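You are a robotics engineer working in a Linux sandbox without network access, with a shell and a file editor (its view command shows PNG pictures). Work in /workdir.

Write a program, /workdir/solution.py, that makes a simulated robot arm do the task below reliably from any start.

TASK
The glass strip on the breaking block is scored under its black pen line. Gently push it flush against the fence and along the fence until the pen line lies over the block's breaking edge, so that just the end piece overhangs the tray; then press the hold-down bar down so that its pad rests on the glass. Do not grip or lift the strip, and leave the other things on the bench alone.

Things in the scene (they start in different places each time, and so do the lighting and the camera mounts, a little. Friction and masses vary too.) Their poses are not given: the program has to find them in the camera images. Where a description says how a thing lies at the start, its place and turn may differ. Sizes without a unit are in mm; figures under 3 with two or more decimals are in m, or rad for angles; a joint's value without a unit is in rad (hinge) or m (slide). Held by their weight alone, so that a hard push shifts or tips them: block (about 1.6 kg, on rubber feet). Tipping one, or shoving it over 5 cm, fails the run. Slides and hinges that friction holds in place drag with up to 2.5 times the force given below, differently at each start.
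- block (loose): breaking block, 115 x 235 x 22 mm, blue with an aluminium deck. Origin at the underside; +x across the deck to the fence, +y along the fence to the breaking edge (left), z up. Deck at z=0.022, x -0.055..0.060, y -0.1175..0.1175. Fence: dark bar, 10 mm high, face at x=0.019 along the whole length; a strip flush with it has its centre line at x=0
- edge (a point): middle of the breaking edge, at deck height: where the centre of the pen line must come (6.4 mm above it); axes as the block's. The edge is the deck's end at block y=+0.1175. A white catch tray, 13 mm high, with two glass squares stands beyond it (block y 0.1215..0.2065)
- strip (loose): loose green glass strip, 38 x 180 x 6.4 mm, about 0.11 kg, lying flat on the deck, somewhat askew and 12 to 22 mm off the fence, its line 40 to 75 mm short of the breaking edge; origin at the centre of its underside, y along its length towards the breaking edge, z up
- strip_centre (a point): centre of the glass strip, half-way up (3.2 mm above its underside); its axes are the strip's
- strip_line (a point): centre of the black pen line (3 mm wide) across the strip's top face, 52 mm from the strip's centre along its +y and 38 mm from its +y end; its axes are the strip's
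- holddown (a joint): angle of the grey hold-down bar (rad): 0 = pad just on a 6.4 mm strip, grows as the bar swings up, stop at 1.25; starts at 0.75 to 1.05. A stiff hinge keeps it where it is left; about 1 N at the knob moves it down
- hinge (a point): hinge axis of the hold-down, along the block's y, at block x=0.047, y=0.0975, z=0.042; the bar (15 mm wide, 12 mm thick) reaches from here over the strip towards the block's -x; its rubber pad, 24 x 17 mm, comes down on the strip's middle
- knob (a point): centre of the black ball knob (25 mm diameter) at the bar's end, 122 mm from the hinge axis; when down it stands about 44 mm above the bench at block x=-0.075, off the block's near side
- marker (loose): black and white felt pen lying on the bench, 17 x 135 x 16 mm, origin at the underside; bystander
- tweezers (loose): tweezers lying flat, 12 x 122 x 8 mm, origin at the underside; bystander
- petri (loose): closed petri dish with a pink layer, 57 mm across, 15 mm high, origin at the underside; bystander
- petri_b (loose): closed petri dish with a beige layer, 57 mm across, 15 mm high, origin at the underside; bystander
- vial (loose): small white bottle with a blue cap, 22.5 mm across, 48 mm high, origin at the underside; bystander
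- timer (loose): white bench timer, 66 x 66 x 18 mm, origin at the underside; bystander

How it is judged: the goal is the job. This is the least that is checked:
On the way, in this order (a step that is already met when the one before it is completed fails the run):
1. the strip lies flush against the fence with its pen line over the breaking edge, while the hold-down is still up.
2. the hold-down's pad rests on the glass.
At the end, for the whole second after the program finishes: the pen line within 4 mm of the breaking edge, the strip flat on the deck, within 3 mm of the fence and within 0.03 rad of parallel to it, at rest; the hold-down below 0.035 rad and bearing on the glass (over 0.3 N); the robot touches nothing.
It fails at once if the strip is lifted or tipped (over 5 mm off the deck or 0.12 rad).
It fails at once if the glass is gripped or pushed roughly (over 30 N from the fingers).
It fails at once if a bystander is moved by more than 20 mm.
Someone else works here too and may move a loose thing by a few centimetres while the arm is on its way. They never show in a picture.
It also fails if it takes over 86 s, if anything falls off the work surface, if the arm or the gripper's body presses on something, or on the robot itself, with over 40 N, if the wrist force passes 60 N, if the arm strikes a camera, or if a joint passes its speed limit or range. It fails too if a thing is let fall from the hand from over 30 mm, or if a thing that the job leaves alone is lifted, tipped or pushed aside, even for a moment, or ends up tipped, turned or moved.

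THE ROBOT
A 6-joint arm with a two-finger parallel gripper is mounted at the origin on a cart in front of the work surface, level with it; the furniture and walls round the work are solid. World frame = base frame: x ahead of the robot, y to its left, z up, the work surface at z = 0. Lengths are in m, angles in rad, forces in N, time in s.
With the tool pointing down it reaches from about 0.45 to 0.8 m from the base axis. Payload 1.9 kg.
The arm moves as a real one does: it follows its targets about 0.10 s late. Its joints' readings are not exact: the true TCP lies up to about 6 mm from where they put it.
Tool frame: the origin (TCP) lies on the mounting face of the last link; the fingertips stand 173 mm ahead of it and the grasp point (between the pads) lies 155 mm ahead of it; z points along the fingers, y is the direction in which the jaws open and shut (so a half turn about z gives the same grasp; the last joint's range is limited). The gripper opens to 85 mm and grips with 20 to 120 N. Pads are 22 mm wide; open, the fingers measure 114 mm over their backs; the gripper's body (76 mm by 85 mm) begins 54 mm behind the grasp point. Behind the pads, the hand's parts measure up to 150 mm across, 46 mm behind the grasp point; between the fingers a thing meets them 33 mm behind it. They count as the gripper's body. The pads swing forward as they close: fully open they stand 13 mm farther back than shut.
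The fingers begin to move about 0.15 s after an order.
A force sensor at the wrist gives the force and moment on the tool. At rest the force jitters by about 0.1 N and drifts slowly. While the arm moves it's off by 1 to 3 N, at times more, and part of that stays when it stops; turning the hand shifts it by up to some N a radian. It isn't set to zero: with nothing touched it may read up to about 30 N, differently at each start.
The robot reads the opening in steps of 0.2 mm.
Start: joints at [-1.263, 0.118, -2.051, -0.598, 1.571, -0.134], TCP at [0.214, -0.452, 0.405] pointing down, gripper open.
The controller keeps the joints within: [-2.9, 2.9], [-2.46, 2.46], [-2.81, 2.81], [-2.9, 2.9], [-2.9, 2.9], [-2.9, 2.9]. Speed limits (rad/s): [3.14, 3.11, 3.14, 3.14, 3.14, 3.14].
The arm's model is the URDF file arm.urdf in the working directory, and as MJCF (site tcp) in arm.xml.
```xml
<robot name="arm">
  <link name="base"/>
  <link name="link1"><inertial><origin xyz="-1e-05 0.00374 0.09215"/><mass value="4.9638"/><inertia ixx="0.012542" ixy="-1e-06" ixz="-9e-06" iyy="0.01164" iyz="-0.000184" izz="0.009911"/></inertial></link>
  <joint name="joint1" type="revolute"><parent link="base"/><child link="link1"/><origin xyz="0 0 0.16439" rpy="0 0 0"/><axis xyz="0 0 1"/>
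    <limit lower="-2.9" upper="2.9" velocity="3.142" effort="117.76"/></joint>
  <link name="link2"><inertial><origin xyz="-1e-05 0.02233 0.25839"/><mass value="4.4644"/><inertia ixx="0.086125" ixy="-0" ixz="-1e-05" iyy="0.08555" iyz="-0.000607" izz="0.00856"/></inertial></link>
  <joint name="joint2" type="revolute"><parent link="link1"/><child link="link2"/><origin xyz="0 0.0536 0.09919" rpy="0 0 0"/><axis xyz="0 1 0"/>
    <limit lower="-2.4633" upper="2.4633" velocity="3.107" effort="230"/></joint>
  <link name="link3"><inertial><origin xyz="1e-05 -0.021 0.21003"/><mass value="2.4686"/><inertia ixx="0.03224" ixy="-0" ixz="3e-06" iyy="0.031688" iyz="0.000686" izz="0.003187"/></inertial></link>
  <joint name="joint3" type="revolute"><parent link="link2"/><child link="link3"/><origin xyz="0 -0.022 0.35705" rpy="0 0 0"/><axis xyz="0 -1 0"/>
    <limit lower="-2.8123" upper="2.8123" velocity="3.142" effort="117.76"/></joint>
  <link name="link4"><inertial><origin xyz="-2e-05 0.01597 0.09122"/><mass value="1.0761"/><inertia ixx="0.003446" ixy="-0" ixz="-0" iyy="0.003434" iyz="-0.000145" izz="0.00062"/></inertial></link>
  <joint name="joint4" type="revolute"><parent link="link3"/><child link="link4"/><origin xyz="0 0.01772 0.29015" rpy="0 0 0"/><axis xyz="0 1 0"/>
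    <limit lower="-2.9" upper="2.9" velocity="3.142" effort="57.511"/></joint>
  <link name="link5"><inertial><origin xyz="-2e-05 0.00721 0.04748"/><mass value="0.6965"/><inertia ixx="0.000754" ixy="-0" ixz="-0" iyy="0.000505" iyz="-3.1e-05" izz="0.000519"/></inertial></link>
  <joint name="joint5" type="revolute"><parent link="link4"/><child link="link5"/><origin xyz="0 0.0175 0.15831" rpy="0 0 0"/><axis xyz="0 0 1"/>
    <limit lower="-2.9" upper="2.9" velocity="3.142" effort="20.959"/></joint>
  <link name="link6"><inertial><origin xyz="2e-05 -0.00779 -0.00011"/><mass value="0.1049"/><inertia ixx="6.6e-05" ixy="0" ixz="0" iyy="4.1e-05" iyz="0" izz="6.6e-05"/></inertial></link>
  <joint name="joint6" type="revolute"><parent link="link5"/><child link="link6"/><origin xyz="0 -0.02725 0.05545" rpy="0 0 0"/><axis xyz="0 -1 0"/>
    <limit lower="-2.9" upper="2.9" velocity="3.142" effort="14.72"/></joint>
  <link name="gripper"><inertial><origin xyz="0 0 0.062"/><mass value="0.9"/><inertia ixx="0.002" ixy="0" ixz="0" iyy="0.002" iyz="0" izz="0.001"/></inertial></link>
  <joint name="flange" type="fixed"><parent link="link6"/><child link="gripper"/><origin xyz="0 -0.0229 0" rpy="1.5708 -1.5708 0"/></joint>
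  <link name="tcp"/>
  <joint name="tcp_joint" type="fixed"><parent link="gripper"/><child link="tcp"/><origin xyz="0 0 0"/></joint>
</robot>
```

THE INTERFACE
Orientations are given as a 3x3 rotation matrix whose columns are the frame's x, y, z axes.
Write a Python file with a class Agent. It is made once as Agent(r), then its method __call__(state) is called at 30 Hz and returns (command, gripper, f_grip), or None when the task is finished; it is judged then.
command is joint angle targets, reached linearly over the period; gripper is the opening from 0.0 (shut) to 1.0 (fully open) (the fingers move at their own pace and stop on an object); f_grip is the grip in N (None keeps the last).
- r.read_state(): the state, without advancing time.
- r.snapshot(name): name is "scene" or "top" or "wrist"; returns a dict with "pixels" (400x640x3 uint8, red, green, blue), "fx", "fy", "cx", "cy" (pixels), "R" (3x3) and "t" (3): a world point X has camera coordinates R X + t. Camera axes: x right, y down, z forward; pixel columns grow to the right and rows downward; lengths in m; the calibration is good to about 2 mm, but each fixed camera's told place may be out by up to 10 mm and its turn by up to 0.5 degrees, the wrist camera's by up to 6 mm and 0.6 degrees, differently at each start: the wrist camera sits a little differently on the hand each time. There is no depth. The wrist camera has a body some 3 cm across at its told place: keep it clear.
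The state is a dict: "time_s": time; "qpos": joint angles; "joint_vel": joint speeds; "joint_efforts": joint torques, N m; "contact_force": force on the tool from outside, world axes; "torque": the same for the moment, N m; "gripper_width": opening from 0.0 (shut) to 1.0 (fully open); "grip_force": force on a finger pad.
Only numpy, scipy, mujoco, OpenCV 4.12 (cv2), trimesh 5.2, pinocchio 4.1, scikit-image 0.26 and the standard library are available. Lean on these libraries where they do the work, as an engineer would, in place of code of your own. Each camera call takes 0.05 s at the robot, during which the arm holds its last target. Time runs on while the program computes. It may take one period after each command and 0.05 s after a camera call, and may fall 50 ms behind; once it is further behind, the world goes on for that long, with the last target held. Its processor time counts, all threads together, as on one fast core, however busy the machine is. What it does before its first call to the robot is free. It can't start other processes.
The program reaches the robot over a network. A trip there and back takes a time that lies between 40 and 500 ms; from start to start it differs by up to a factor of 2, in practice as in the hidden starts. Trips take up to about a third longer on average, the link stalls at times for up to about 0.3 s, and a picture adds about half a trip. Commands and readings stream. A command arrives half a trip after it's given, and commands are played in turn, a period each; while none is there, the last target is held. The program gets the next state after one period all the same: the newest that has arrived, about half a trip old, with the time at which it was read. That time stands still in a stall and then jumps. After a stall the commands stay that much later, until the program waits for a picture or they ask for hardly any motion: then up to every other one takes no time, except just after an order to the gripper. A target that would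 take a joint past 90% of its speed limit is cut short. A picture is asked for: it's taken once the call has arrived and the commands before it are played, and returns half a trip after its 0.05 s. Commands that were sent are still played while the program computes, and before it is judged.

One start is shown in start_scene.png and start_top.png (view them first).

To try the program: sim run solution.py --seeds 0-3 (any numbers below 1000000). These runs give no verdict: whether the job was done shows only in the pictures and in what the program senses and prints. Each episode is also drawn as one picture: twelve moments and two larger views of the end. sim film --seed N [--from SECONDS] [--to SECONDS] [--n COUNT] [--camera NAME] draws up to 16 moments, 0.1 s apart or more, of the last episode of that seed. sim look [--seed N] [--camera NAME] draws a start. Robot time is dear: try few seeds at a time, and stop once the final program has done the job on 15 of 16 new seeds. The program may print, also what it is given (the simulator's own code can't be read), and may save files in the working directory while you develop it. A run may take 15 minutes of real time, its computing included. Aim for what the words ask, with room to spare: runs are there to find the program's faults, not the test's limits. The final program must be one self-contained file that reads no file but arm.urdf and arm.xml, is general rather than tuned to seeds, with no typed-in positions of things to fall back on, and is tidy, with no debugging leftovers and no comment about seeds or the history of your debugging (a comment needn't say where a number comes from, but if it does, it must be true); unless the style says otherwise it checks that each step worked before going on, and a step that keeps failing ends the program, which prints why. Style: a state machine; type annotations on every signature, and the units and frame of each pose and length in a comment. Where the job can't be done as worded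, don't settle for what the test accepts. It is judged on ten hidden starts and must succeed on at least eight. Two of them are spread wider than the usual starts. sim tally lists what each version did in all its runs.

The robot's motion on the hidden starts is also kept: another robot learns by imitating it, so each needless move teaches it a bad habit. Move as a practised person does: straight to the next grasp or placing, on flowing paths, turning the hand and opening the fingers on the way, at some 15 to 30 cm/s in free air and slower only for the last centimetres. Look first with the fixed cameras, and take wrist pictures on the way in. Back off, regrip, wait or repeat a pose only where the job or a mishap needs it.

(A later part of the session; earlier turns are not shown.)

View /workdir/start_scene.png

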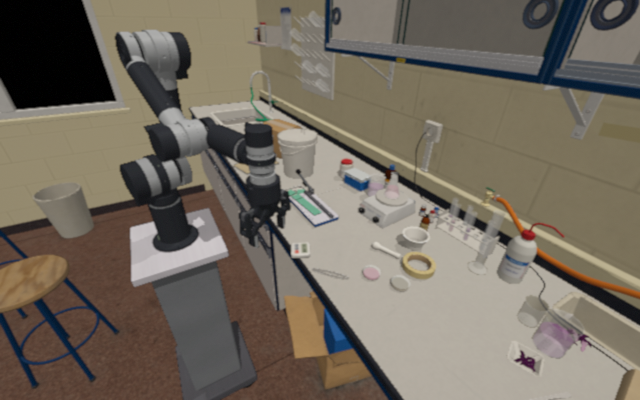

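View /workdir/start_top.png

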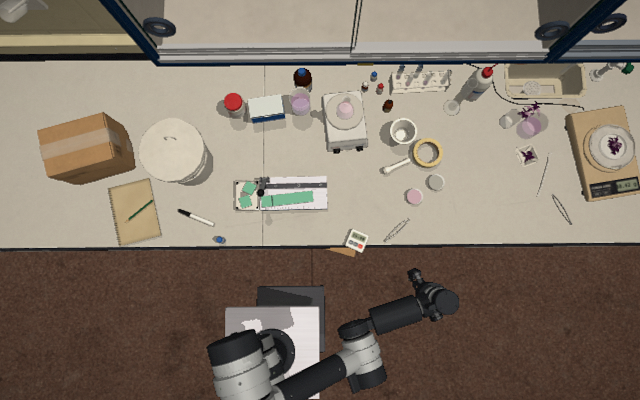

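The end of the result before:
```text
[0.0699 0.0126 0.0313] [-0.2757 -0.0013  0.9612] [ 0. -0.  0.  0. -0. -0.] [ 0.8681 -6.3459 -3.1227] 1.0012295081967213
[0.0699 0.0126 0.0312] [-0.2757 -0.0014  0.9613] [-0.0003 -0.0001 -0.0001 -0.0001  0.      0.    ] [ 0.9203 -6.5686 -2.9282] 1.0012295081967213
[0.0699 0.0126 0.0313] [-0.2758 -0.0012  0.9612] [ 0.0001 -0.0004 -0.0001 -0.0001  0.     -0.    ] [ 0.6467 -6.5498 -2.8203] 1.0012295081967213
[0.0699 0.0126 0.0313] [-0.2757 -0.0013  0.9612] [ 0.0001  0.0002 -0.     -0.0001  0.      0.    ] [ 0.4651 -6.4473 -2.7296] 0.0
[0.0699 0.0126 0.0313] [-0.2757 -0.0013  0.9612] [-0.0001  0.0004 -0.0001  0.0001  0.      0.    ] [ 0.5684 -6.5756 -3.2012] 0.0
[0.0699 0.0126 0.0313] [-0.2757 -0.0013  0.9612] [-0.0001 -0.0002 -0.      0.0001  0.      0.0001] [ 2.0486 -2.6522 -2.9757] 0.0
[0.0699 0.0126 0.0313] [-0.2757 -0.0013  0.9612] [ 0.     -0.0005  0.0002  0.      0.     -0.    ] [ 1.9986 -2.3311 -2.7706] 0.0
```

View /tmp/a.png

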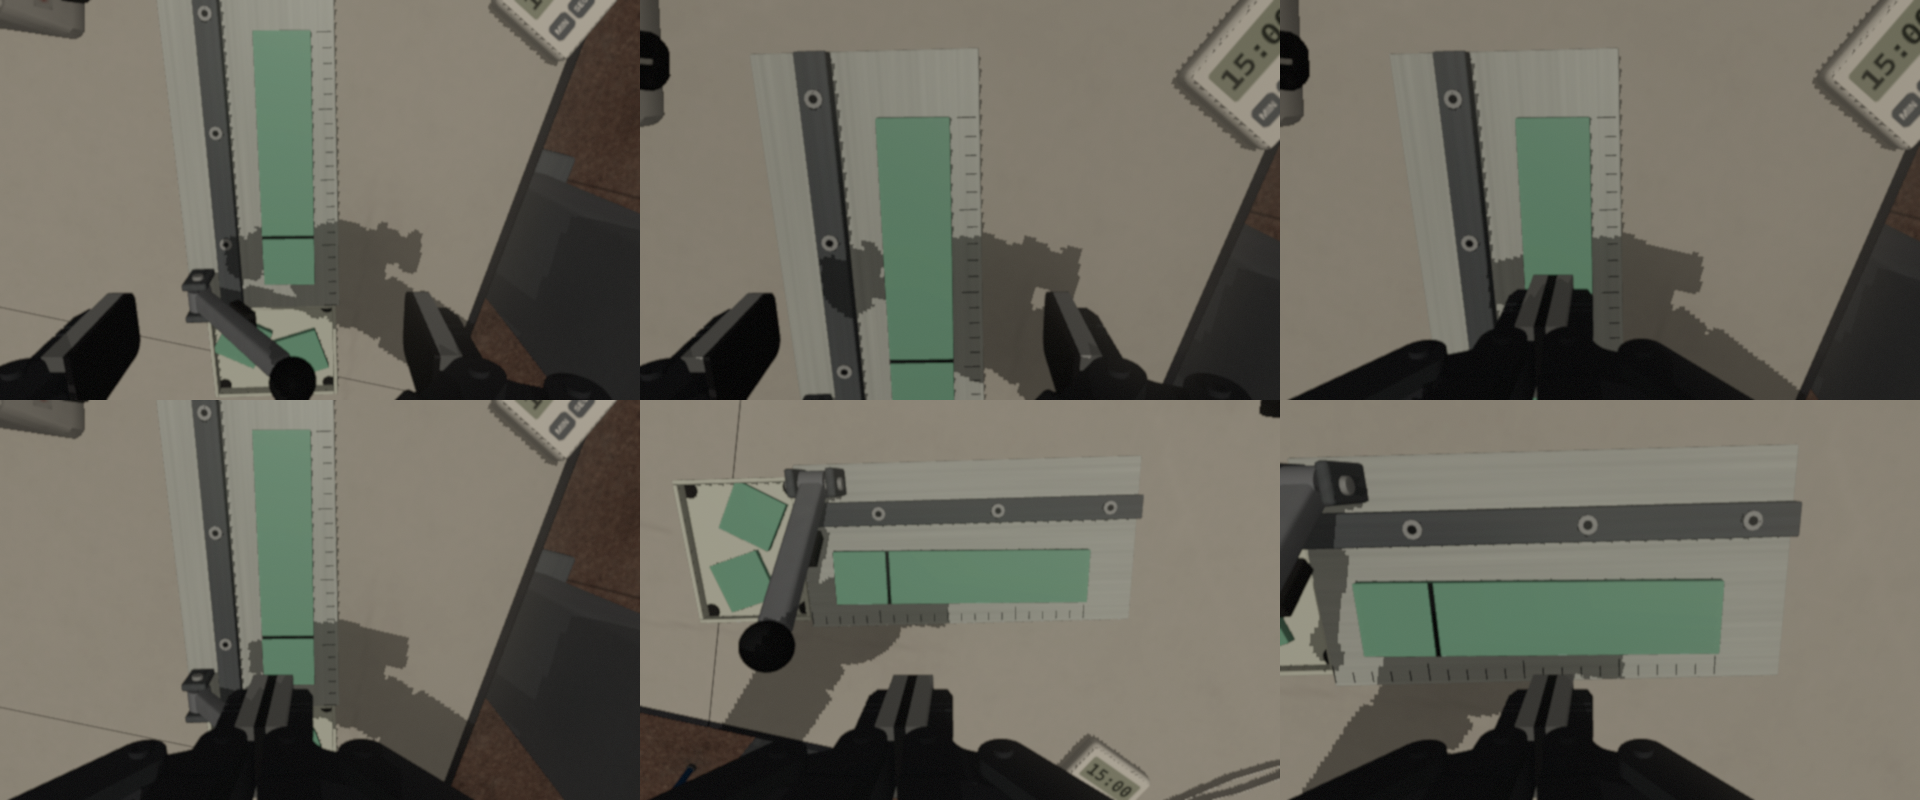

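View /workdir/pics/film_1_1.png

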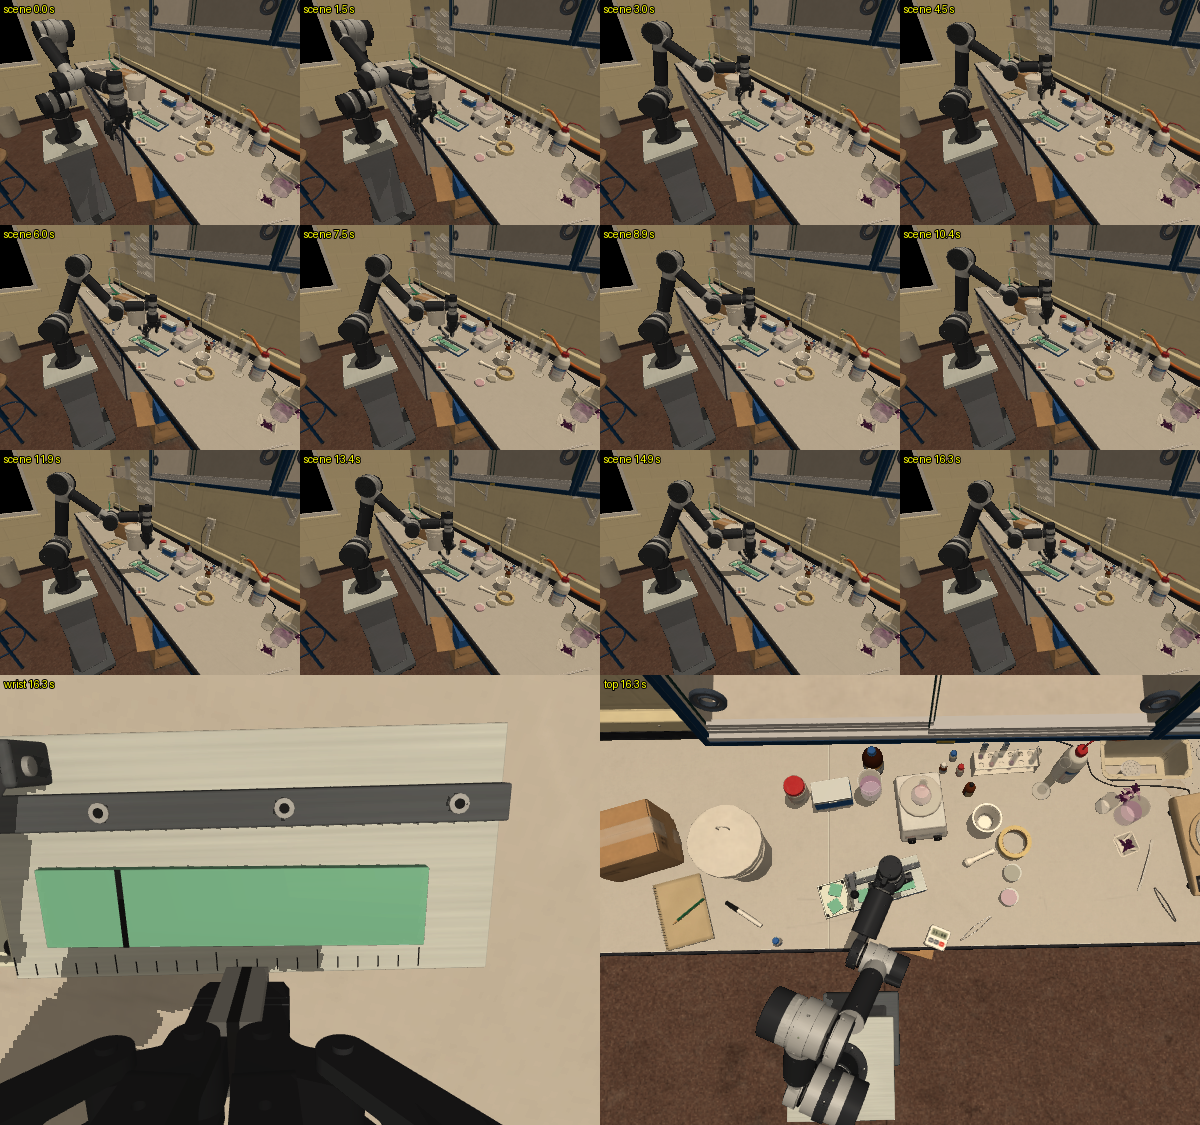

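```bash
cd /workdir; for s in 2 3 4 5 6; do sim look --seed $s --camera wrist; done; cat > dev/v2.py <<'E'
import pickle,glob,cv2,numpy as np,sys
pics,log=pickle.load(open(sorted(glob.glob('dev/data/explore*'))[0],'rb'))
W=[a['pixels'][...,::-1] for n,a,st,q in pics if n=='wrist']
g=lambda a:(255*(a/160.).clip(0,1)**.6).astype(np.uint8)
z=lambda a,f:cv2.resize(g(a),None,fx=f,fy=f,interpolation=cv2.INTER_CUBIC)
cv2.imwrite('/tmp/a.png',np.vstack([z(W[0][260:],3),z(W[2][260:],3),z(W[6][260:],3)]))
cv2.imwrite('/tmp/b.png',np.vstack([np.hstack([cv2.imread(f'pics/look_{i}.png') for i in r]) for r in ((1,12,13),(14,15,16))]))
E
python dev/v2.py
```

View /tmp/a.png

View /tmp/b.png

```text
picture: /workdir/pics/look_12.png
picture: /workdir/pics/look_13.png
picture: /workdir/pics/look_14.png
picture: /workdir/pics/look_15.png
picture: /workdir/pics/look_16.png
```

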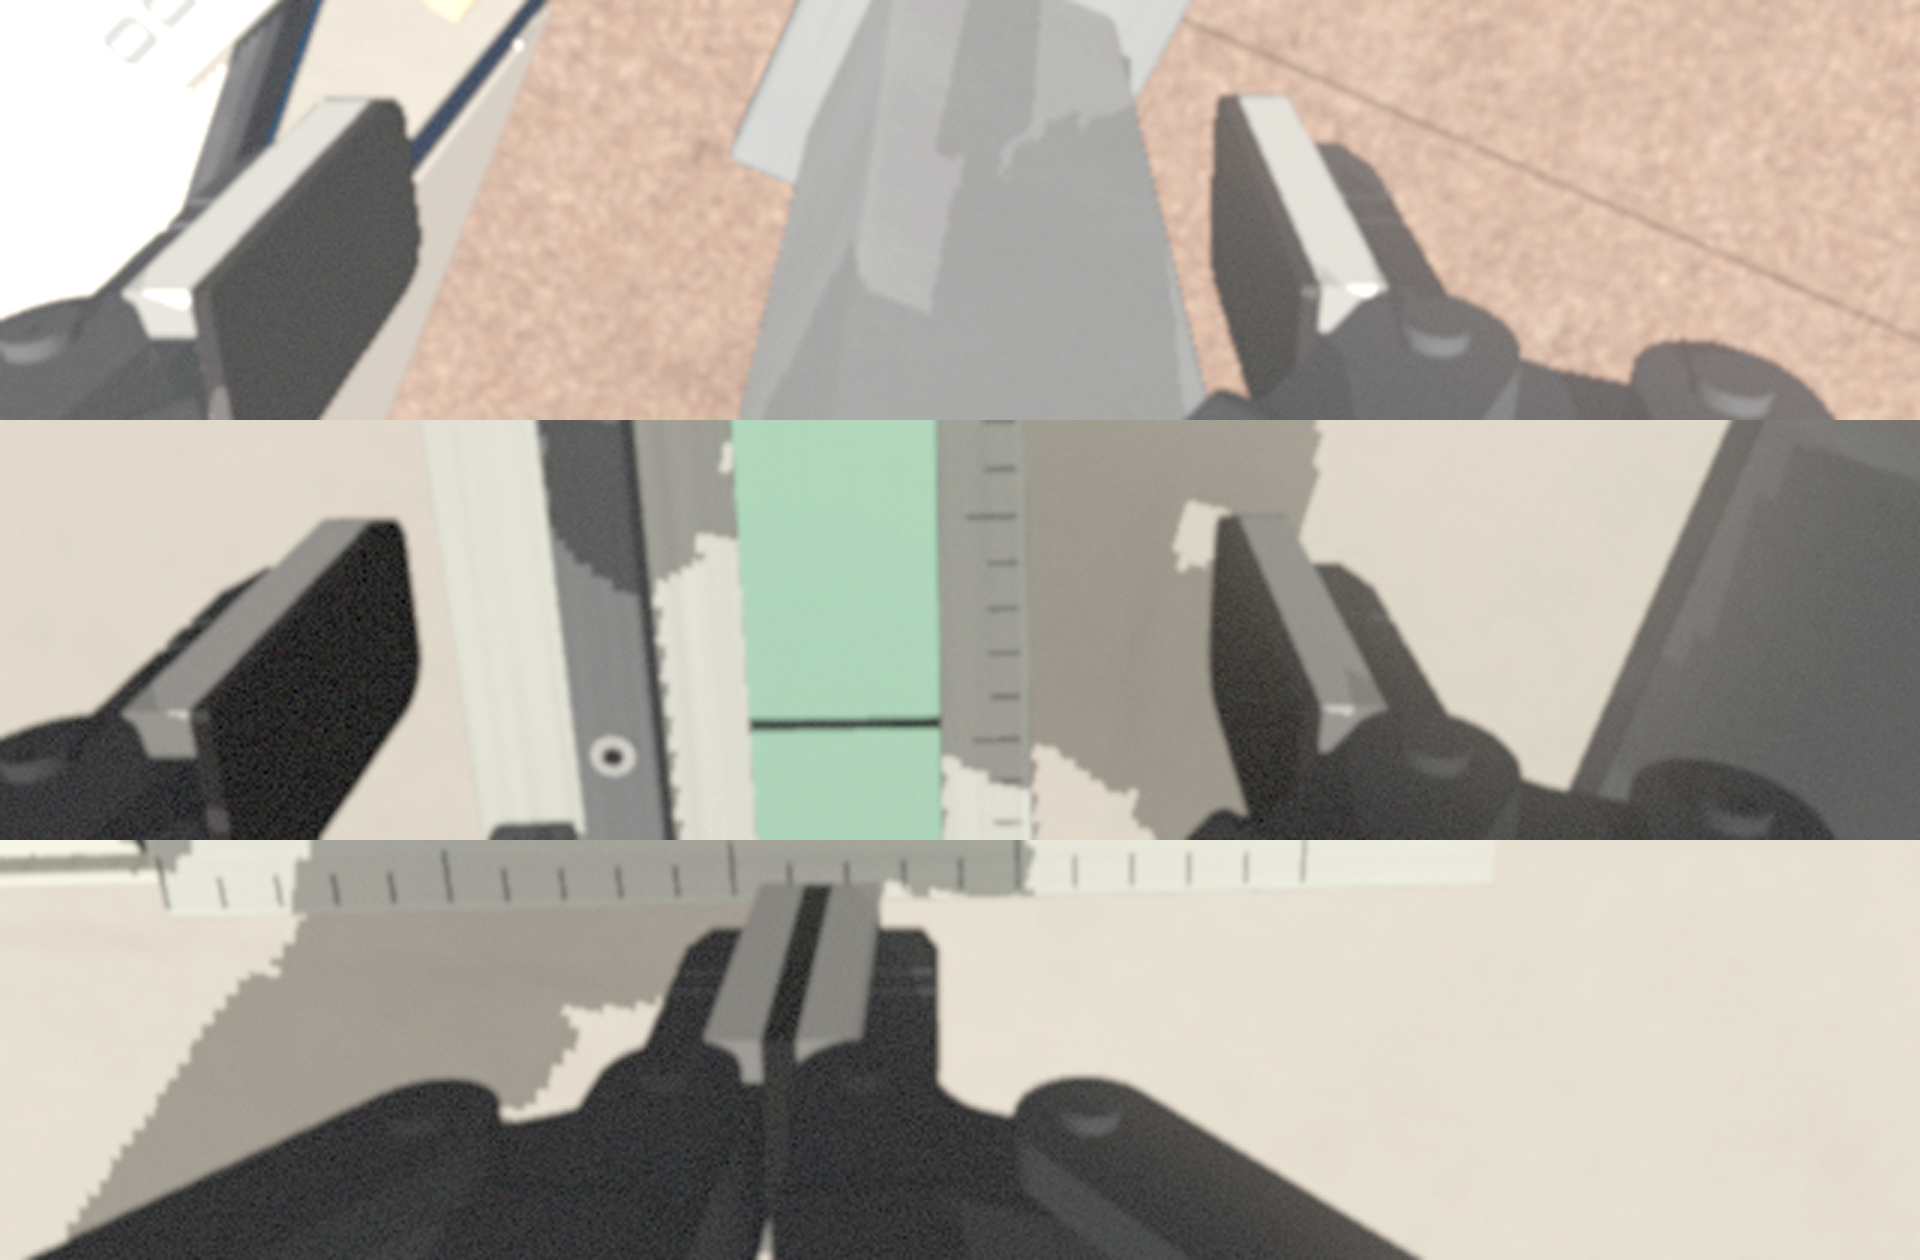

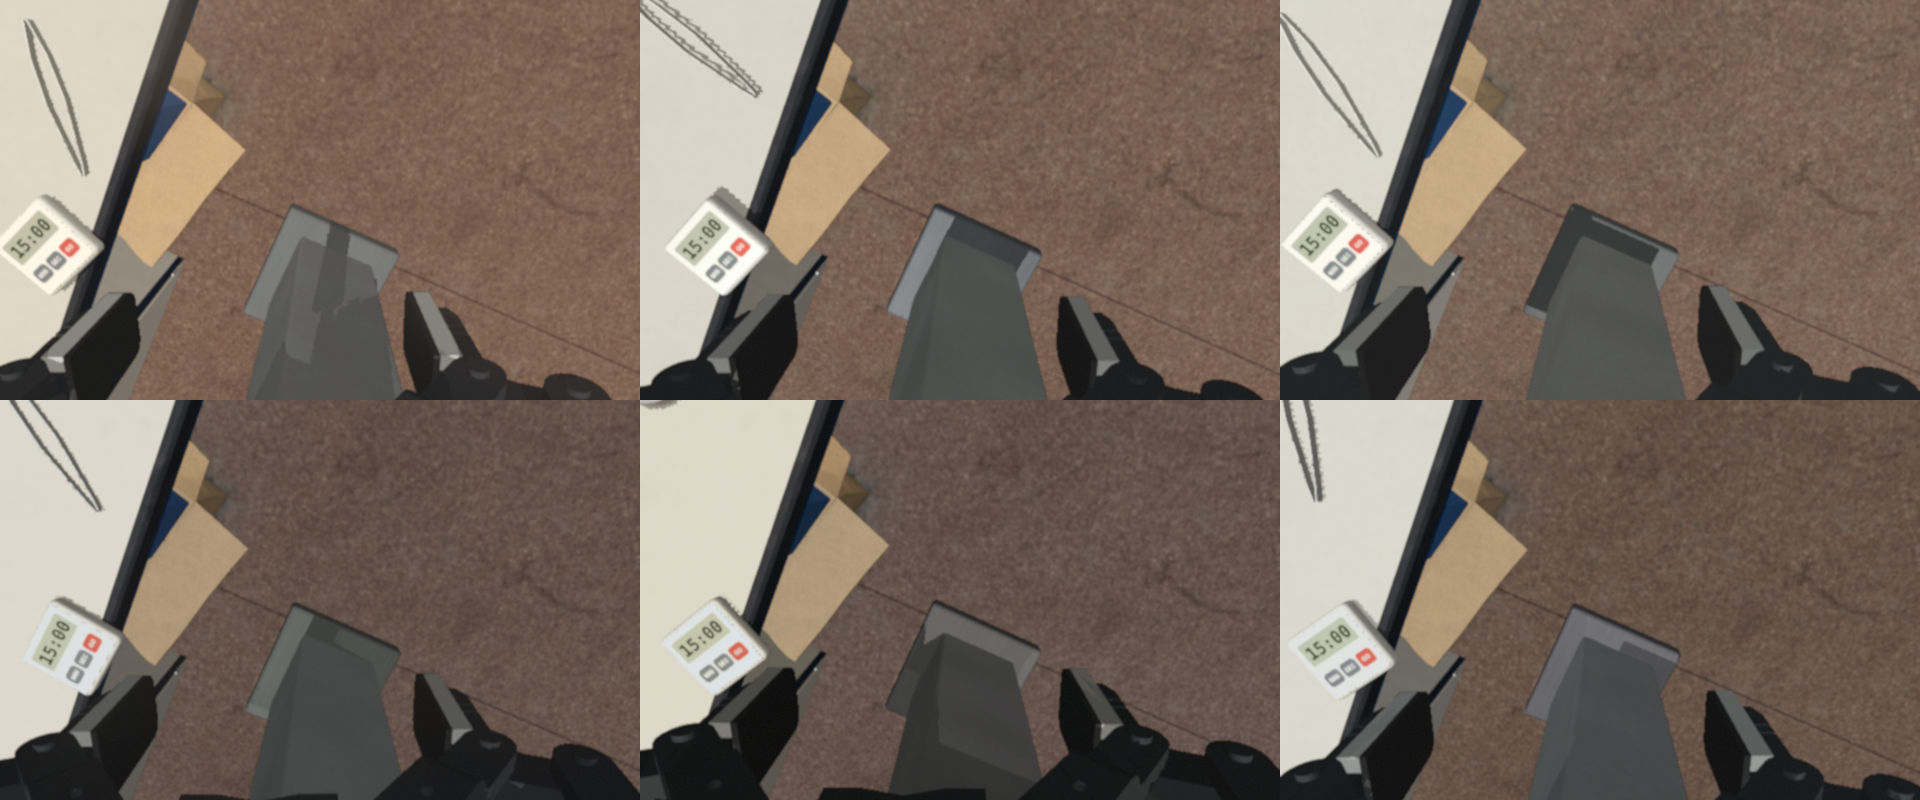

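```bash
cd /workdir; cat > dev/v3.py <<'E'
import pickle,glob,cv2,numpy as np,sys
pics,log=pickle.load(open(sorted(glob.glob('dev/data/explore*'))[0],'rb'))
W=[a['pixels'][...,::-1] for n,a,st,q in pics if n=='wrist']
g=lambda a:(255*(a/160.).clip(0,1)).astype(np.uint8)
z=lambda a,f:cv2.resize(g(a),None,fx=f,fy=f,interpolation=cv2.INTER_CUBIC)
cv2.imwrite('/tmp/a.png',np.vstack([z(W[6][30:300],3),z(W[5][40:290],3)]))
for n,a,st,q in pics: print(n,a['fx'],a['fy'],a['cx'],a['cy'])
F=np.array([s['contact_force'] for s,q in log]); t=np.array([s['time_s'] for s,q in log])
print(np.c_[t,F][::8].round(2))
E
python dev/v3.py; python -c "import matplotlib; print(matplotlib.__version__)"
```

View /tmp/a.png

```text
top 422.6839433887459 422.6839433887459 323.77264155120537 198.27586521997202
scene 290.25985896996684 290.25985896996684 318.0115900187451 201.3876716934082
wrist 445.24293357076596 445.24293357076596 322.59191224018434 210.8099324934314
wrist 445.24293357076596 445.24293357076596 322.59191224018434 210.8099324934314
top 422.6839433887459 422.6839433887459 323.77264155120537 198.27586521997202
scene 290.25985896996684 290.25985896996684 318.0115900187451 201.3876716934082
wrist 445.24293357076596 445.24293357076596 322.59191224018434 210.8099324934314
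wrist 445.24293357076596 445.24293357076596 322.59191224018434 210.8099324934314
wrist 445.24293357076596 445.24293357076596 322.59191224018434 210.8099324934314
wrist 445.24293357076596 445.24293357076596 322.59191224018434 210.8099324934314
wrist 445.24293357076596 445.24293357076596 322.59191224018434 210.8099324934314
top 422.6839433887459 422.6839433887459 323.77264155120537 198.27586521997202
scene 290.25985896996684 290.25985896996684 318.0115900187451 201.3876716934082
[[ 0.    1.03 -6.53 -2.97]
 [ 0.8   1.13 -6.48 -2.93]
 [ 1.06  0.13 -7.28 -2.53]
 [ 1.32  0.96 -6.38 -2.32]
 [ 1.59 -0.55 -4.89 -3.89]
 [ 1.87  0.08 -6.22  0.73]
 [ 2.12  0.12 -4.84 -2.28]
 [ 2.39  1.39 -6.03 -1.65]
 [ 2.67  0.9  -6.25 -0.99]
 [ 2.92 -0.09 -6.86 -2.37]
 [ 3.2   1.8  -6.55 -4.06]
 [ 3.47  0.69 -6.7  -2.76]
 [ 3.72  0.75 -6.75 -3.08]
 [ 4.58  0.88 -6.8  -3.03]
 [ 4.85  0.83 -6.52 -2.89]
 [ 5.11  0.83 -6.52 -2.58]
 [ 5.38  0.03 -7.45 -3.91]
 [ 5.65  1.41 -6.73 -3.87]
 [ 5.92  0.13 -6.62 -3.46]
 [ 6.18  0.29 -6.64 -2.9 ]
 [ 6.64  0.28 -6.68 -2.9 ]
 [ 6.91  0.4  -6.71 -2.84]
 [ 7.18  0.61 -6.52 -2.93]
 [ 7.44  0.28 -6.74 -2.79]
 [ 7.71  0.59 -6.45 -2.89]
 [ 8.17  0.45 -6.52 -2.95]
 [ 8.43  0.73 -6.84 -3.17]
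 [ 8.7   0.72 -7.   -3.93]
 [ 8.97  0.37 -7.54 -3.13]
 [ 9.23  1.05 -6.62 -2.3 ]
 [ 9.5   0.55 -6.63 -3.32]
 [ 9.76  0.55 -6.84 -2.92]
 [10.22  0.58 -6.79 -3.03]
 [10.49  1.17 -7.06 -3.37]
 [10.76  0.41 -5.77 -3.91]
 [11.02  1.16 -6.21 -2.69]
 [11.28  2.41 -3.6  -2.68]
 [11.56  2.1  -4.07 -2.93]
 [11.82  2.41 -2.52 -2.89]
 [12.09  2.46 -2.71 -3.31]
 [12.36  2.15 -2.4  -3.01]
 [12.81  2.01 -2.51 -2.92]
 [13.08  1.64 -1.29 -2.52]
 [13.35  2.79 -2.71 -3.21]
 [13.61  2.29 -3.63 -3.05]
 [13.88  2.65 -3.45 -2.83]
 [14.15  2.36 -2.55 -2.82]]
Traceback (most recent call last):
  File "<string>", line 1, in <module>
    import matplotlib; print(matplotlib.__version__)
    ^^^^^^^^^^^^^^^^^
ModuleNotFoundError: No module named 'matplotlib'
```

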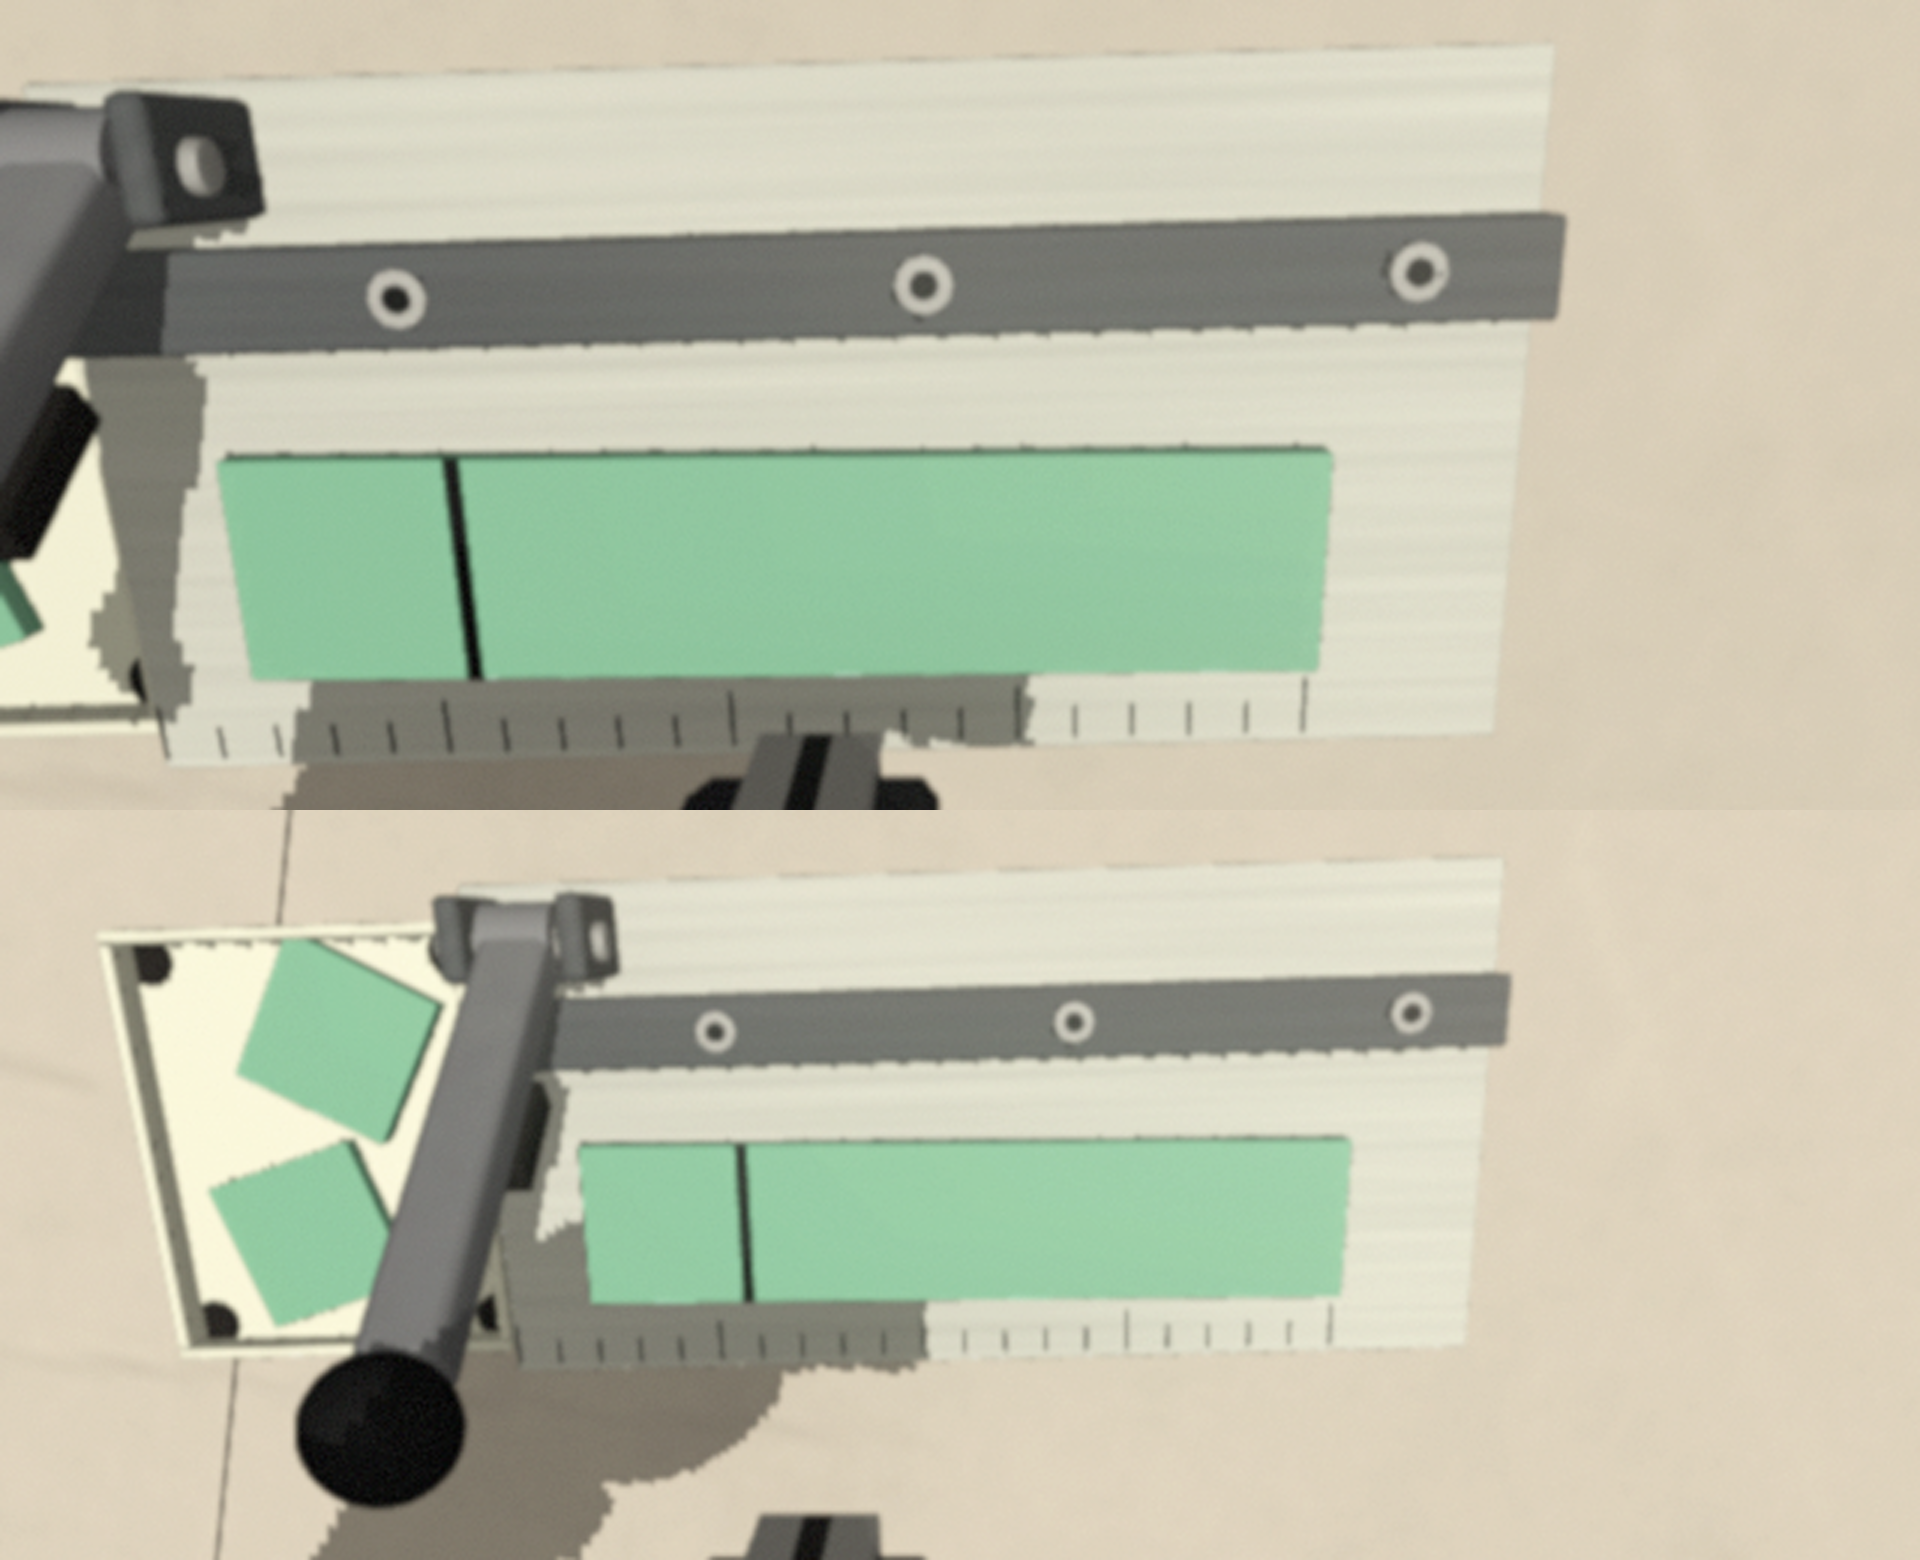

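```bash
cd /workdir; cat > dev/v4.py <<'E'
import pickle,glob,cv2,numpy as np,sys
np.set_printoptions(precision=4,suppress=True)
pics,log=pickle.load(open(sorted(glob.glob('dev/data/explore*'))[0],'rb'))
W=[a for n,a,st,q in pics if n=='wrist']
for a,off,pts,feat in ((W[6],(0,30),[(1553,44),(1494,731),(168,766),(25,84)],[(396,298),(923,285),(1419,272),(1566,214),(1557,318),(1304,715),(1332,455),(1319,669),(252,679),(218,462),(462,568)]),
  (W[5],(0,40-270),[(1503,858),(1465,1344),(520,1367),(459,885)],[(715,1031),(1074,1022),(1411,1013),(1511,974),(1506,1045),(1330,1330),(1351,1141),(1341,1296),(591,1303),(579,1146),(745,1224)])):
    f=lambda p:(np.array(p,float)+.5)/3-.5+off
    K=np.array([[a['fx'],0,a['cx']],[0,a['fy'],a['cy']],[0,0,1]])
    O=np.array([[.06,-.1175,.022],[-.055,-.1175,.022],[-.055,.1175,.022],[.06,.1175,.022]])
    ok,r,t=cv2.solvePnP(O,f(pts),K,None,flags=cv2.SOLVEPNP_IPPE); r,t=cv2.solvePnPRefineLM(O,f(pts),K,None,r,t)
    R=cv2.Rodrigues(r)[0]; t=t.ravel(); print('res',cv2.projectPoints(O,r,t,K,None)[0][:,0]-f(pts))
    print('block in world',a['R'].T@(t-a['t']),cv2.Rodrigues(a['R'].T@R)[0].ravel())
    o=-R.T@t
    for p,z in zip(f(feat),[.0325]*3+[.032]*2+[.022]+[.0284]*5):
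        d=R.T@np.linalg.solve(K,np.r_[p,1]); print(o+d*(z-o[2])/d[2])
E
python dev/v4.py
```

```text
res [[-243.7084    9.8944]
 [-191.8758 -186.2714]
 [ 232.2973 -144.5283]
 [ 253.2448   54.6529]]
block in world [ 0.5487 -0.0748 -0.9692] [-0.9817 -0.1871  1.1192]
[0.8765 1.2112 0.0325]
[-0.101  -0.0264  0.0325]
[-0.3957 -0.4002  0.0325]
[-0.4292 -0.4903  0.032 ]
[-0.4653 -0.4414  0.032 ]
[-0.5777  0.026   0.022 ]
[-0.4372 -0.2344  0.0284]
[-0.5515 -0.0464  0.0284]
[12.443  31.0175  0.0284]
[3.1691 5.4804 0.0284]
[0.8677 2.4434 0.0284]
res [[-88.8346  80.3118]
 [-40.7849 -21.2192]
 [147.2333  23.2621]
 [132.0097 111.6202]]
block in world [ 0.4565 -0.2298 -0.3225] [0.3694 0.6621 0.5898]
[0.1686 0.1439 0.0325]
[ 0.1246 -0.0403  0.0325]
[ 0.0741 -0.2534  0.0325]
[ 0.0798 -0.3448  0.032 ]
[ 0.037  -0.3066  0.032 ]
[-0.0764 -0.0938  0.022 ]
[ 0.0137 -0.1664  0.0284]
[-0.0634 -0.1058  0.0284]
[0.0577 0.2469 0.0284]
[0.1306 0.2245 0.0284]
[0.0716 0.1698 0.0284]
```

```bash
cd /workdir; sed -i 's/SOLVEPNP_IPPE/SOLVEPNP_SQPNP/' dev/v4.py; python dev/v4.py
```

```text
res [[ 0.2228 -0.4283]
 [-0.668   0.2553]
 [ 0.1574  0.5523]
 [ 0.2191 -0.2715]]
block in world [ 0.5565 -0.1405  0.0023] [0.0095 0.0005 0.2778]
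[0.0269 0.0611 0.0325]
[ 0.0267 -0.0195  0.0325]
[ 0.0267 -0.0955  0.0325]
[ 0.0348 -0.1175  0.032 ]
[ 0.0191 -0.1176  0.032 ]
[-0.0508 -0.0839  0.022 ]
[-0.0025 -0.0847  0.0284]
[-0.0396 -0.0844  0.0284]
[-0.0362  0.0962  0.0284]
[0.0013 0.0952 0.0284]
[-0.0176  0.0583  0.0284]
res [[ 0.1215 -0.5581]
 [-0.5991  0.431 ]
 [ 0.2012  0.4823]
 [ 0.2396 -0.266 ]]
block in world [ 0.5571 -0.1404  0.0024] [ 0.003  -0.0048  0.2772]
[0.0268 0.0605 0.0325]
[ 0.0268 -0.0202  0.0325]
[ 0.0268 -0.0957  0.0325]
[ 0.0347 -0.1175  0.032 ]
[ 0.0192 -0.1178  0.032 ]
[-0.0502 -0.0842  0.022 ]
[-0.0023 -0.085   0.0284]
[-0.0397 -0.0846  0.0284]
[-0.0368  0.0962  0.0284]
[0.0011 0.0951 0.0284]
[-0.0184  0.0577  0.0284]
```

```bash
cd /workdir; cat > dev/v5.py <<'E'
import pickle,glob,cv2,numpy as np,sys
from scipy.optimize import least_squares
from scipy.ndimage import map_coordinates,gaussian_filter
from scipy.spatial.transform import Rotation as Rot
np.set_printoptions(precision=4,suppress=True,linewidth=200)
pics,log=pickle.load(open(sorted(glob.glob('dev/data/explore*'))[0],'rb'))
W=[a for n,a,st,q in pics if n=='wrist']; W=[W[i] for i in (1,2,5,6)]
names=dict(sx=.0268,s1=.0605,s2=-.02,s3=-.0955,sz=.0325,ro=.0045,ri=.002,fx1=.035,t0=.1165,px=-.019,py=.0055,pa=-.02,k1=0,dl=0,dw=0,line=.052,dy0=-.1175,dx0=-.055,dx1=.06,df=0)
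def seg(a,b,n,N): 
    P=np.linspace(a,b,N); return P,np.tile(n,(N,1))
def ring(c,r,sg,N=12):
    a=np.arange(N)*2*np.pi/N; d=np.c_[np.cos(a),np.sin(a),0*a]; return c+r*d,sg*d
def model(m,cam):
    E=[]
    for y in (m['s1'],m['s2'],m['s3']):
        c=np.array([m['sx'],y,m['sz']]); E+=[('screw',0,*ring(c,m['ro'],-1)),('hole',0,*ring(c,m['ri'],1,8))]
    E+=[('fend',0,*seg([.021,-.1175,.032],[.033,-.1175,.032],[0,-1,0],8))]
    E+=[('fnear',0,*seg([.019,-.11,z:=(.022 if cam[0]<.019 else .032)],[.019,.07,z],[-1,0,0],30))]
    E+=[('ffar',0,*seg([m['fx1'],-.11,z:=(.022 if cam[0]>.035 else .032)],[m['fx1'],.07,z],[1,0,0],30))]
    E+=[('tick',2,np.c_[np.full(20,-.051),m['t0']-.01*np.arange(1,21),np.full(20,.022)],np.tile([0,1,0],(20,1)))]
    E+=[('dend',3,*seg([-.05,m['dy0'],.022],[.01,m['dy0'],.022],[0,1,0],10)),('dnear',3,*seg([m['dx0'],-.11,.022],[m['dx0'],-.06,.022],[1,0,0],10)),('dfar',3,*seg([m['dx1'],-.11,.022],[m['dx1'],.06,.022],[-1,0,0],10))]
    R=Rot.from_euler('z',m['pa']).as_matrix(); o=np.array([m['px'],m['py'],0]); c=R.T@(cam-o); w=.019+m['dw']; l=.09+m['dl']
    S=[]
    for s in (1,-1):
        z=.022 if s*c[0]>w else .0284; S+=[('side%d'%s,1,*seg([s*w,-.085,z],[s*w,.085,z],[-s,0,0],30))]
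        z=.022 if s*c[1]>l else .0284; S+=[('end%d'%s,1,*seg([-.016,s*l,z],[.016,s*l,z],[0,-s,0],12))]
    S+=[('line',2,*seg([-.016,m['line'],.0285],[.016,m['line'],.0285],[0,1,0],12))]
    E+=[(n,k,P@R.T+o,N@R.T) for n,k,P,N in S]
    return sum([[e[0]]*len(e[2]) for e in E],[]),np.concatenate([[e[1]]*len(e[2]) for e in E]),np.vstack([e[2] for e in E]),np.vstack([e[3] for e in E])
def proj(a,X,m):
    x=X[:,:2]/X[:,2:]; x=x*(1+m['k1']*(x**2).sum(1,keepdims=True)); return x*a['fx']*(1+m['df'])+[a['cx'],a['cy']]
def geo(a,v,m):
    R=a['R']@Rot.from_rotvec(v[3:]).as_matrix(); t=a['R']@v[:3]+a['t']; nm,k,P,N=model(m,-R.T@t)
    uv=proj(a,P@R.T+t,m); T=np.cross(N,[0,0,1]); tt=proj(a,(P+1e-4*T)@R.T+t,m)-uv; n=np.c_[-tt[:,1],tt[:,0]]; n/=np.linalg.norm(n,axis=1,keepdims=True)
    n*=np.sign((n*(proj(a,(P+1e-4*N)@R.T+t,m)-uv)).sum(1))[:,None]; return np.array(nm),k,uv,n
def meas(a,v,m,rg):
    nm,k,uv,n=geo(a,v,m); im=a['pixels'].astype(float); s=np.arange(-rg,rg+.01,.1)
    ch=[im.mean(2),im[...,1]-im[...,0],im.mean(2),im[...,1]-im[...,0]]; out=uv.copy(); ok=np.zeros(len(uv),bool)
    for j in range(4):
        i=k==j; G=gaussian_filter(ch[j],.7); f=lambda d:map_coordinates(G,(uv[i,None]+n[i,None]*(s+d)[:,None])[...,::-1].transpose(2,0,1),order=3)
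        g=f(.5)-f(-.5) if j!=2 else f(1.5)+f(-1.5)-2*f(0)
        b=g.argmax(1); out[i]+=n[i]*s[b][:,None]; ok[i]=(b>0)&(b<len(s)-1)&(g.max(1)>[6,3,5,.8][j])
    ok&=(uv>5).all(1)&(uv<[635,395]).all(1); return out,n,ok,nm
for fixed in (['k1','df'],['df'],[]):
  keys=[k for k in names if k not in fixed+['dl']]
  m=dict(names); V=np.array([[.5565,-.1405,.0023,0,0,.277]]*4); V[0,:2]=V[1,:2]=[.5565,-.1405]
  for i in (0,1):
    best=None
    im=W[i]['pixels'].astype(float); G=gaussian_filter(im[...,1]-im[...,0],2)
    for dx in np.arange(-.015,.015,.001):
      for dy in np.arange(-.015,.015,.001):
        v=V[i]+[dx,dy,0,0,0,0]; nm,k,uv,n=geo(W[i],v,m); j=k==1; sc=(map_coordinates(G,(uv+2*n)[j].T[::-1],order=1,mode='nearest')-map_coordinates(G,(uv-2*n)[j].T[::-1],order=1,mode='nearest')).sum()
        if best is None or sc>best[0]: best=sc,v
    V[i]=best[1]
  for it,rg in enumerate((6,4,2.5,2,2)):
    M=[meas(a,v,m,rg) for a,v in zip(W,V)]
    ks=keys if it>1 else []
    def res(x):
        mm=dict(m); mm.update(zip(ks,x[24:])); return np.concatenate([((geo(a,v,mm)[2]-o)*n).sum(1)[ok] for a,v,(o,n,ok,nm) in zip(W,x[:24].reshape(4,6),M)])
    r=least_squares(res,np.r_[V.ravel(),[m[k] for k in ks]],loss='cauchy',f_scale=.3 if it>1 else 1,x_scale='jac',max_nfev=25); V=r.x[:24].reshape(4,6); m.update(zip(ks,r.x[24:]))
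  print({k:round(float(v),5) for k,v in m.items()},r.cost); print(V)
  for a,v,(o,n,ok,nm) in zip(W,V,M):
    e=((geo(a,v,m)[2]-o)*n).sum(1); print({str(k):(round(float(np.median(e[ok&(nm==k)])),2),round(float(np.std(e[ok&(nm==k)])),2)) for k in np.unique(nm[ok])})
E
time python dev/v5.py
```

```text
{'sx': 0.02692, 's1': 0.06048, 's2': -0.01972, 's3': -0.09508, 'sz': 0.03364, 'ro': 0.00439, 'ri': 0.0019, 'fx1': 0.03478, 't0': 0.11674, 'px': -0.0192, 'py': 0.00568, 'pa': -0.01738, 'k1': 0.0, 'dl': 0.0, 'dw': -0.0002, 'line': 0.05217, 'dy0': -0.11763, 'dx0': -0.05535, 'dx1': 0.06013, 'df': 0.0} 23.190228831895034
[[ 0.5654 -0.1403  0.0033  0.0053  0.0037  0.2783]
 [ 0.5643 -0.1403  0.0029  0.0039 -0.0002  0.2782]
 [ 0.5568 -0.1405  0.0033  0.0114  0.0029  0.278 ]
 [ 0.5564 -0.1405  0.0027  0.0084  0.0008  0.2781]]
{'dfar': (0.1, 0.12), 'dnear': (0.25, 0.39), 'end-1': (-0.0, 0.08), 'end1': (-0.2, 0.26), 'ffar': (0.11, 0.11), 'fnear': (0.14, 0.62), 'hole': (0.11, 0.15), 'line': (0.0, 0.06), 'screw': (0.0, 0.17), 'side-1': (0.01, 0.13), 'side1': (0.2, 0.18), 'tick': (0.01, 0.13)}
{'dend': (-0.02, 0.33), 'dfar': (0.14, 0.18), 'dnear': (0.69, 0.46), 'end-1': (-0.28, 0.13), 'fend': (-0.2, 0.12), 'ffar': (0.31, 0.15), 'fnear': (0.49, 0.79), 'hole': (0.05, 0.19), 'line': (-0.01, 0.06), 'screw': (0.0, 0.15), 'side-1': (0.11, 0.2), 'side1': (0.2, 0.18), 'tick': (0.11, 0.21)}
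{'dend': (0.19, 0.18), 'dfar': (-0.29, 0.24), 'dnear': (-0.11, 0.28), 'end-1': (-0.06, 0.08), 'end1': (0.0, 0.2), 'fend': (0.06, 0.07), 'ffar': (-0.16, 0.1), 'fnear': (-0.1, 0.3), 'hole': (0.11, 0.09), 'line': (-0.0, 0.05), 'screw': (-0.0, 0.09), 'side-1': (-0.2, 0.14), 'side1': (-0.39, 0.14), 'tick': (-0.1, 0.23)}
{'dend': (-0.13, 0.25), 'dfar': (-0.08, 0.24), 'dnear': (-0.29, 0.26), 'end-1': (0.1, 0.09), 'end1': (-0.18, 0.08), 'fend': (0.1, 0.07), 'ffar': (-0.21, 0.09), 'fnear': (-0.1, 0.3), 'hole': (-0.2, 0.17), 'line': (0.08, 0.21), 'screw': (-0.01, 0.1), 'side-1': (0.01, 0.23), 'side1': (-1.09, 0.31), 'tick': (-0.41, 0.35)}
{'sx': 0.02693, 's1': 0.06048, 's2': -0.0197, 's3': -0.09505, 'sz': 0.03361, 'ro': 0.00439, 'ri': 0.00189, 'fx1': 0.03475, 't0': 0.11679, 'px': -0.01919, 'py': 0.00576, 'pa': -0.01739, 'k1': -0.01012, 'dl': 0.0, 'dw': -0.00023, 'line': 0.05207, 'dy0': -0.11761, 'dx0': -0.05531, 'dx1': 0.0601, 'df': 0.0} 22.608345748149706
[[ 0.5654 -0.1406  0.004   0.0011  0.002   0.2781]
 [ 0.5644 -0.1404  0.0033  0.0048 -0.0026  0.2782]
 [ 0.557  -0.1405  0.0037  0.0105  0.0006  0.2784]
 [ 0.5566 -0.1405  0.0032  0.0095 -0.0005  0.2779]]
{'dfar': (0.11, 0.11), 'dnear': (0.19, 0.44), 'end-1': (-0.01, 0.11), 'end1': (-0.18, 0.24), 'ffar': (0.2, 0.12), 'fnear': (0.09, 0.45), 'hole': (0.11, 0.15), 'line': (-0.0, 0.05), 'screw': (0.0, 0.17), 'side-1': (0.0, 0.14), 'side1': (0.2, 0.21), 'tick': (-0.01, 0.1)}
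{'dend': (-0.08, 0.32), 'dfar': (0.15, 0.24), 'dnear': (0.73, 0.45), 'end-1': (-0.32, 0.13), 'fend': (-0.12, 0.11), 'ffar': (0.28, 0.15), 'fnear': (0.45, 0.67), 'hole': (0.09, 0.22), 'line': (0.01, 0.05), 'screw': (0.01, 0.16), 'side-1': (0.11, 0.21), 'side1': (0.21, 0.17), 'tick': (0.13, 0.16)}
{'dend': (0.14, 0.19), 'dfar': (-0.15, 0.22), 'dnear': (-0.04, 0.29), 'end-1': (-0.05, 0.08), 'end1': (-0.09, 0.21), 'fend': (0.05, 0.07), 'ffar': (-0.2, 0.11), 'fnear': (-0.1, 0.31), 'hole': (0.1, 0.11), 'line': (-0.0, 0.05), 'screw': (0.0, 0.11), 'side-1': (-0.1, 0.13), 'side1': (-0.39, 0.16), 'tick': (-0.1, 0.2)}
{'dend': (-0.06, 0.23), 'dfar': (-0.06, 0.21), 'dnear': (-0.27, 0.22), 'end-1': (0.1, 0.09), 'end1': (-0.11, 0.08), 'fend': (0.11, 0.09), 'ffar': (-0.1, 0.11), 'fnear': (-0.09, 0.32), 'hole': (-0.19, 0.17), 'line': (0.11, 0.24), 'screw': (-0.02, 0.11), 'side-1': (0.01, 0.2), 'side1': (-1.09, 0.32), 'tick': (-0.22, 0.37)}
{'sx': 0.02695, 's1': 0.06091, 's2': -0.01944, 's3': -0.09504, 'sz': 0.03352, 'ro': 0.00441, 'ri': 0.0019, 'fx1': 0.03477, 't0': 0.11701, 'px': -0.01922, 'py': 0.00593, 'pa': -0.0177, 'k1': -0.0068, 'dl': 0.0, 'dw': -0.00022, 'line': 0.05217, 'dy0': -0.11744, 'dx0': -0.05539, 'dx1': 0.06019, 'df': 0.02424} 22.349834039262518
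[[ 0.5649 -0.139  -0.0034 -0.0029  0.0088  0.2783]
 [ 0.564  -0.1392 -0.0026 -0.001   0.0006  0.2786]
 [ 0.555  -0.1412 -0.0039  0.0136  0.002   0.2781]
 [ 0.5552 -0.141  -0.0022  0.0112 -0.0006  0.2779]]
{'dfar': (0.09, 0.08), 'dnear': (0.29, 0.51), 'end-1': (-0.01, 0.1), 'end1': (-0.05, 0.22), 'ffar': (0.21, 0.12), 'fnear': (-0.0, 0.44), 'hole': (0.1, 0.16), 'line': (-0.0, 0.08), 'screw': (-0.01, 0.18), 'side-1': (-0.09, 0.14), 'side1': (0.15, 0.18), 'tick': (-0.0, 0.1)}
{'dend': (0.0, 0.3), 'dfar': (0.0, 0.22), 'dnear': (0.63, 0.42), 'end-1': (-0.28, 0.13), 'fend': (-0.19, 0.1), 'ffar': (0.3, 0.16), 'fnear': (0.42, 0.71), 'hole': (0.09, 0.21), 'line': (-0.01, 0.09), 'screw': (0.01, 0.15), 'side-1': (0.11, 0.2), 'side1': (0.21, 0.17), 'tick': (0.11, 0.18)}
{'dend': (0.1, 0.21), 'dfar': (-0.09, 0.28), 'dnear': (0.03, 0.33), 'end-1': (-0.04, 0.08), 'end1': (-0.04, 0.18), 'fend': (0.13, 0.09), 'ffar': (-0.19, 0.11), 'fnear': (-0.11, 0.3), 'hole': (0.09, 0.1), 'line': (-0.06, 0.05), 'screw': (0.01, 0.12), 'side-1': (-0.09, 0.13), 'side1': (-0.4, 0.16), 'tick': (-0.09, 0.21)}
{'dend': (-0.14, 0.27), 'dfar': (-0.03, 0.22), 'dnear': (-0.31, 0.15), 'end-1': (0.08, 0.08), 'end1': (-0.15, 0.14), 'fend': (0.09, 0.06), 'ffar': (-0.11, 0.1), 'fnear': (-0.06, 0.32), 'hole': (-0.2, 0.17), 'line': (0.2, 0.21), 'screw': (-0.0, 0.11), 'side-1': (0.08, 0.23), 'side1': (-1.09, 0.32), 'tick': (-0.13, 0.21)}

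real	1m2.942s
user	1m30.803s
sys	0m1.096s
```

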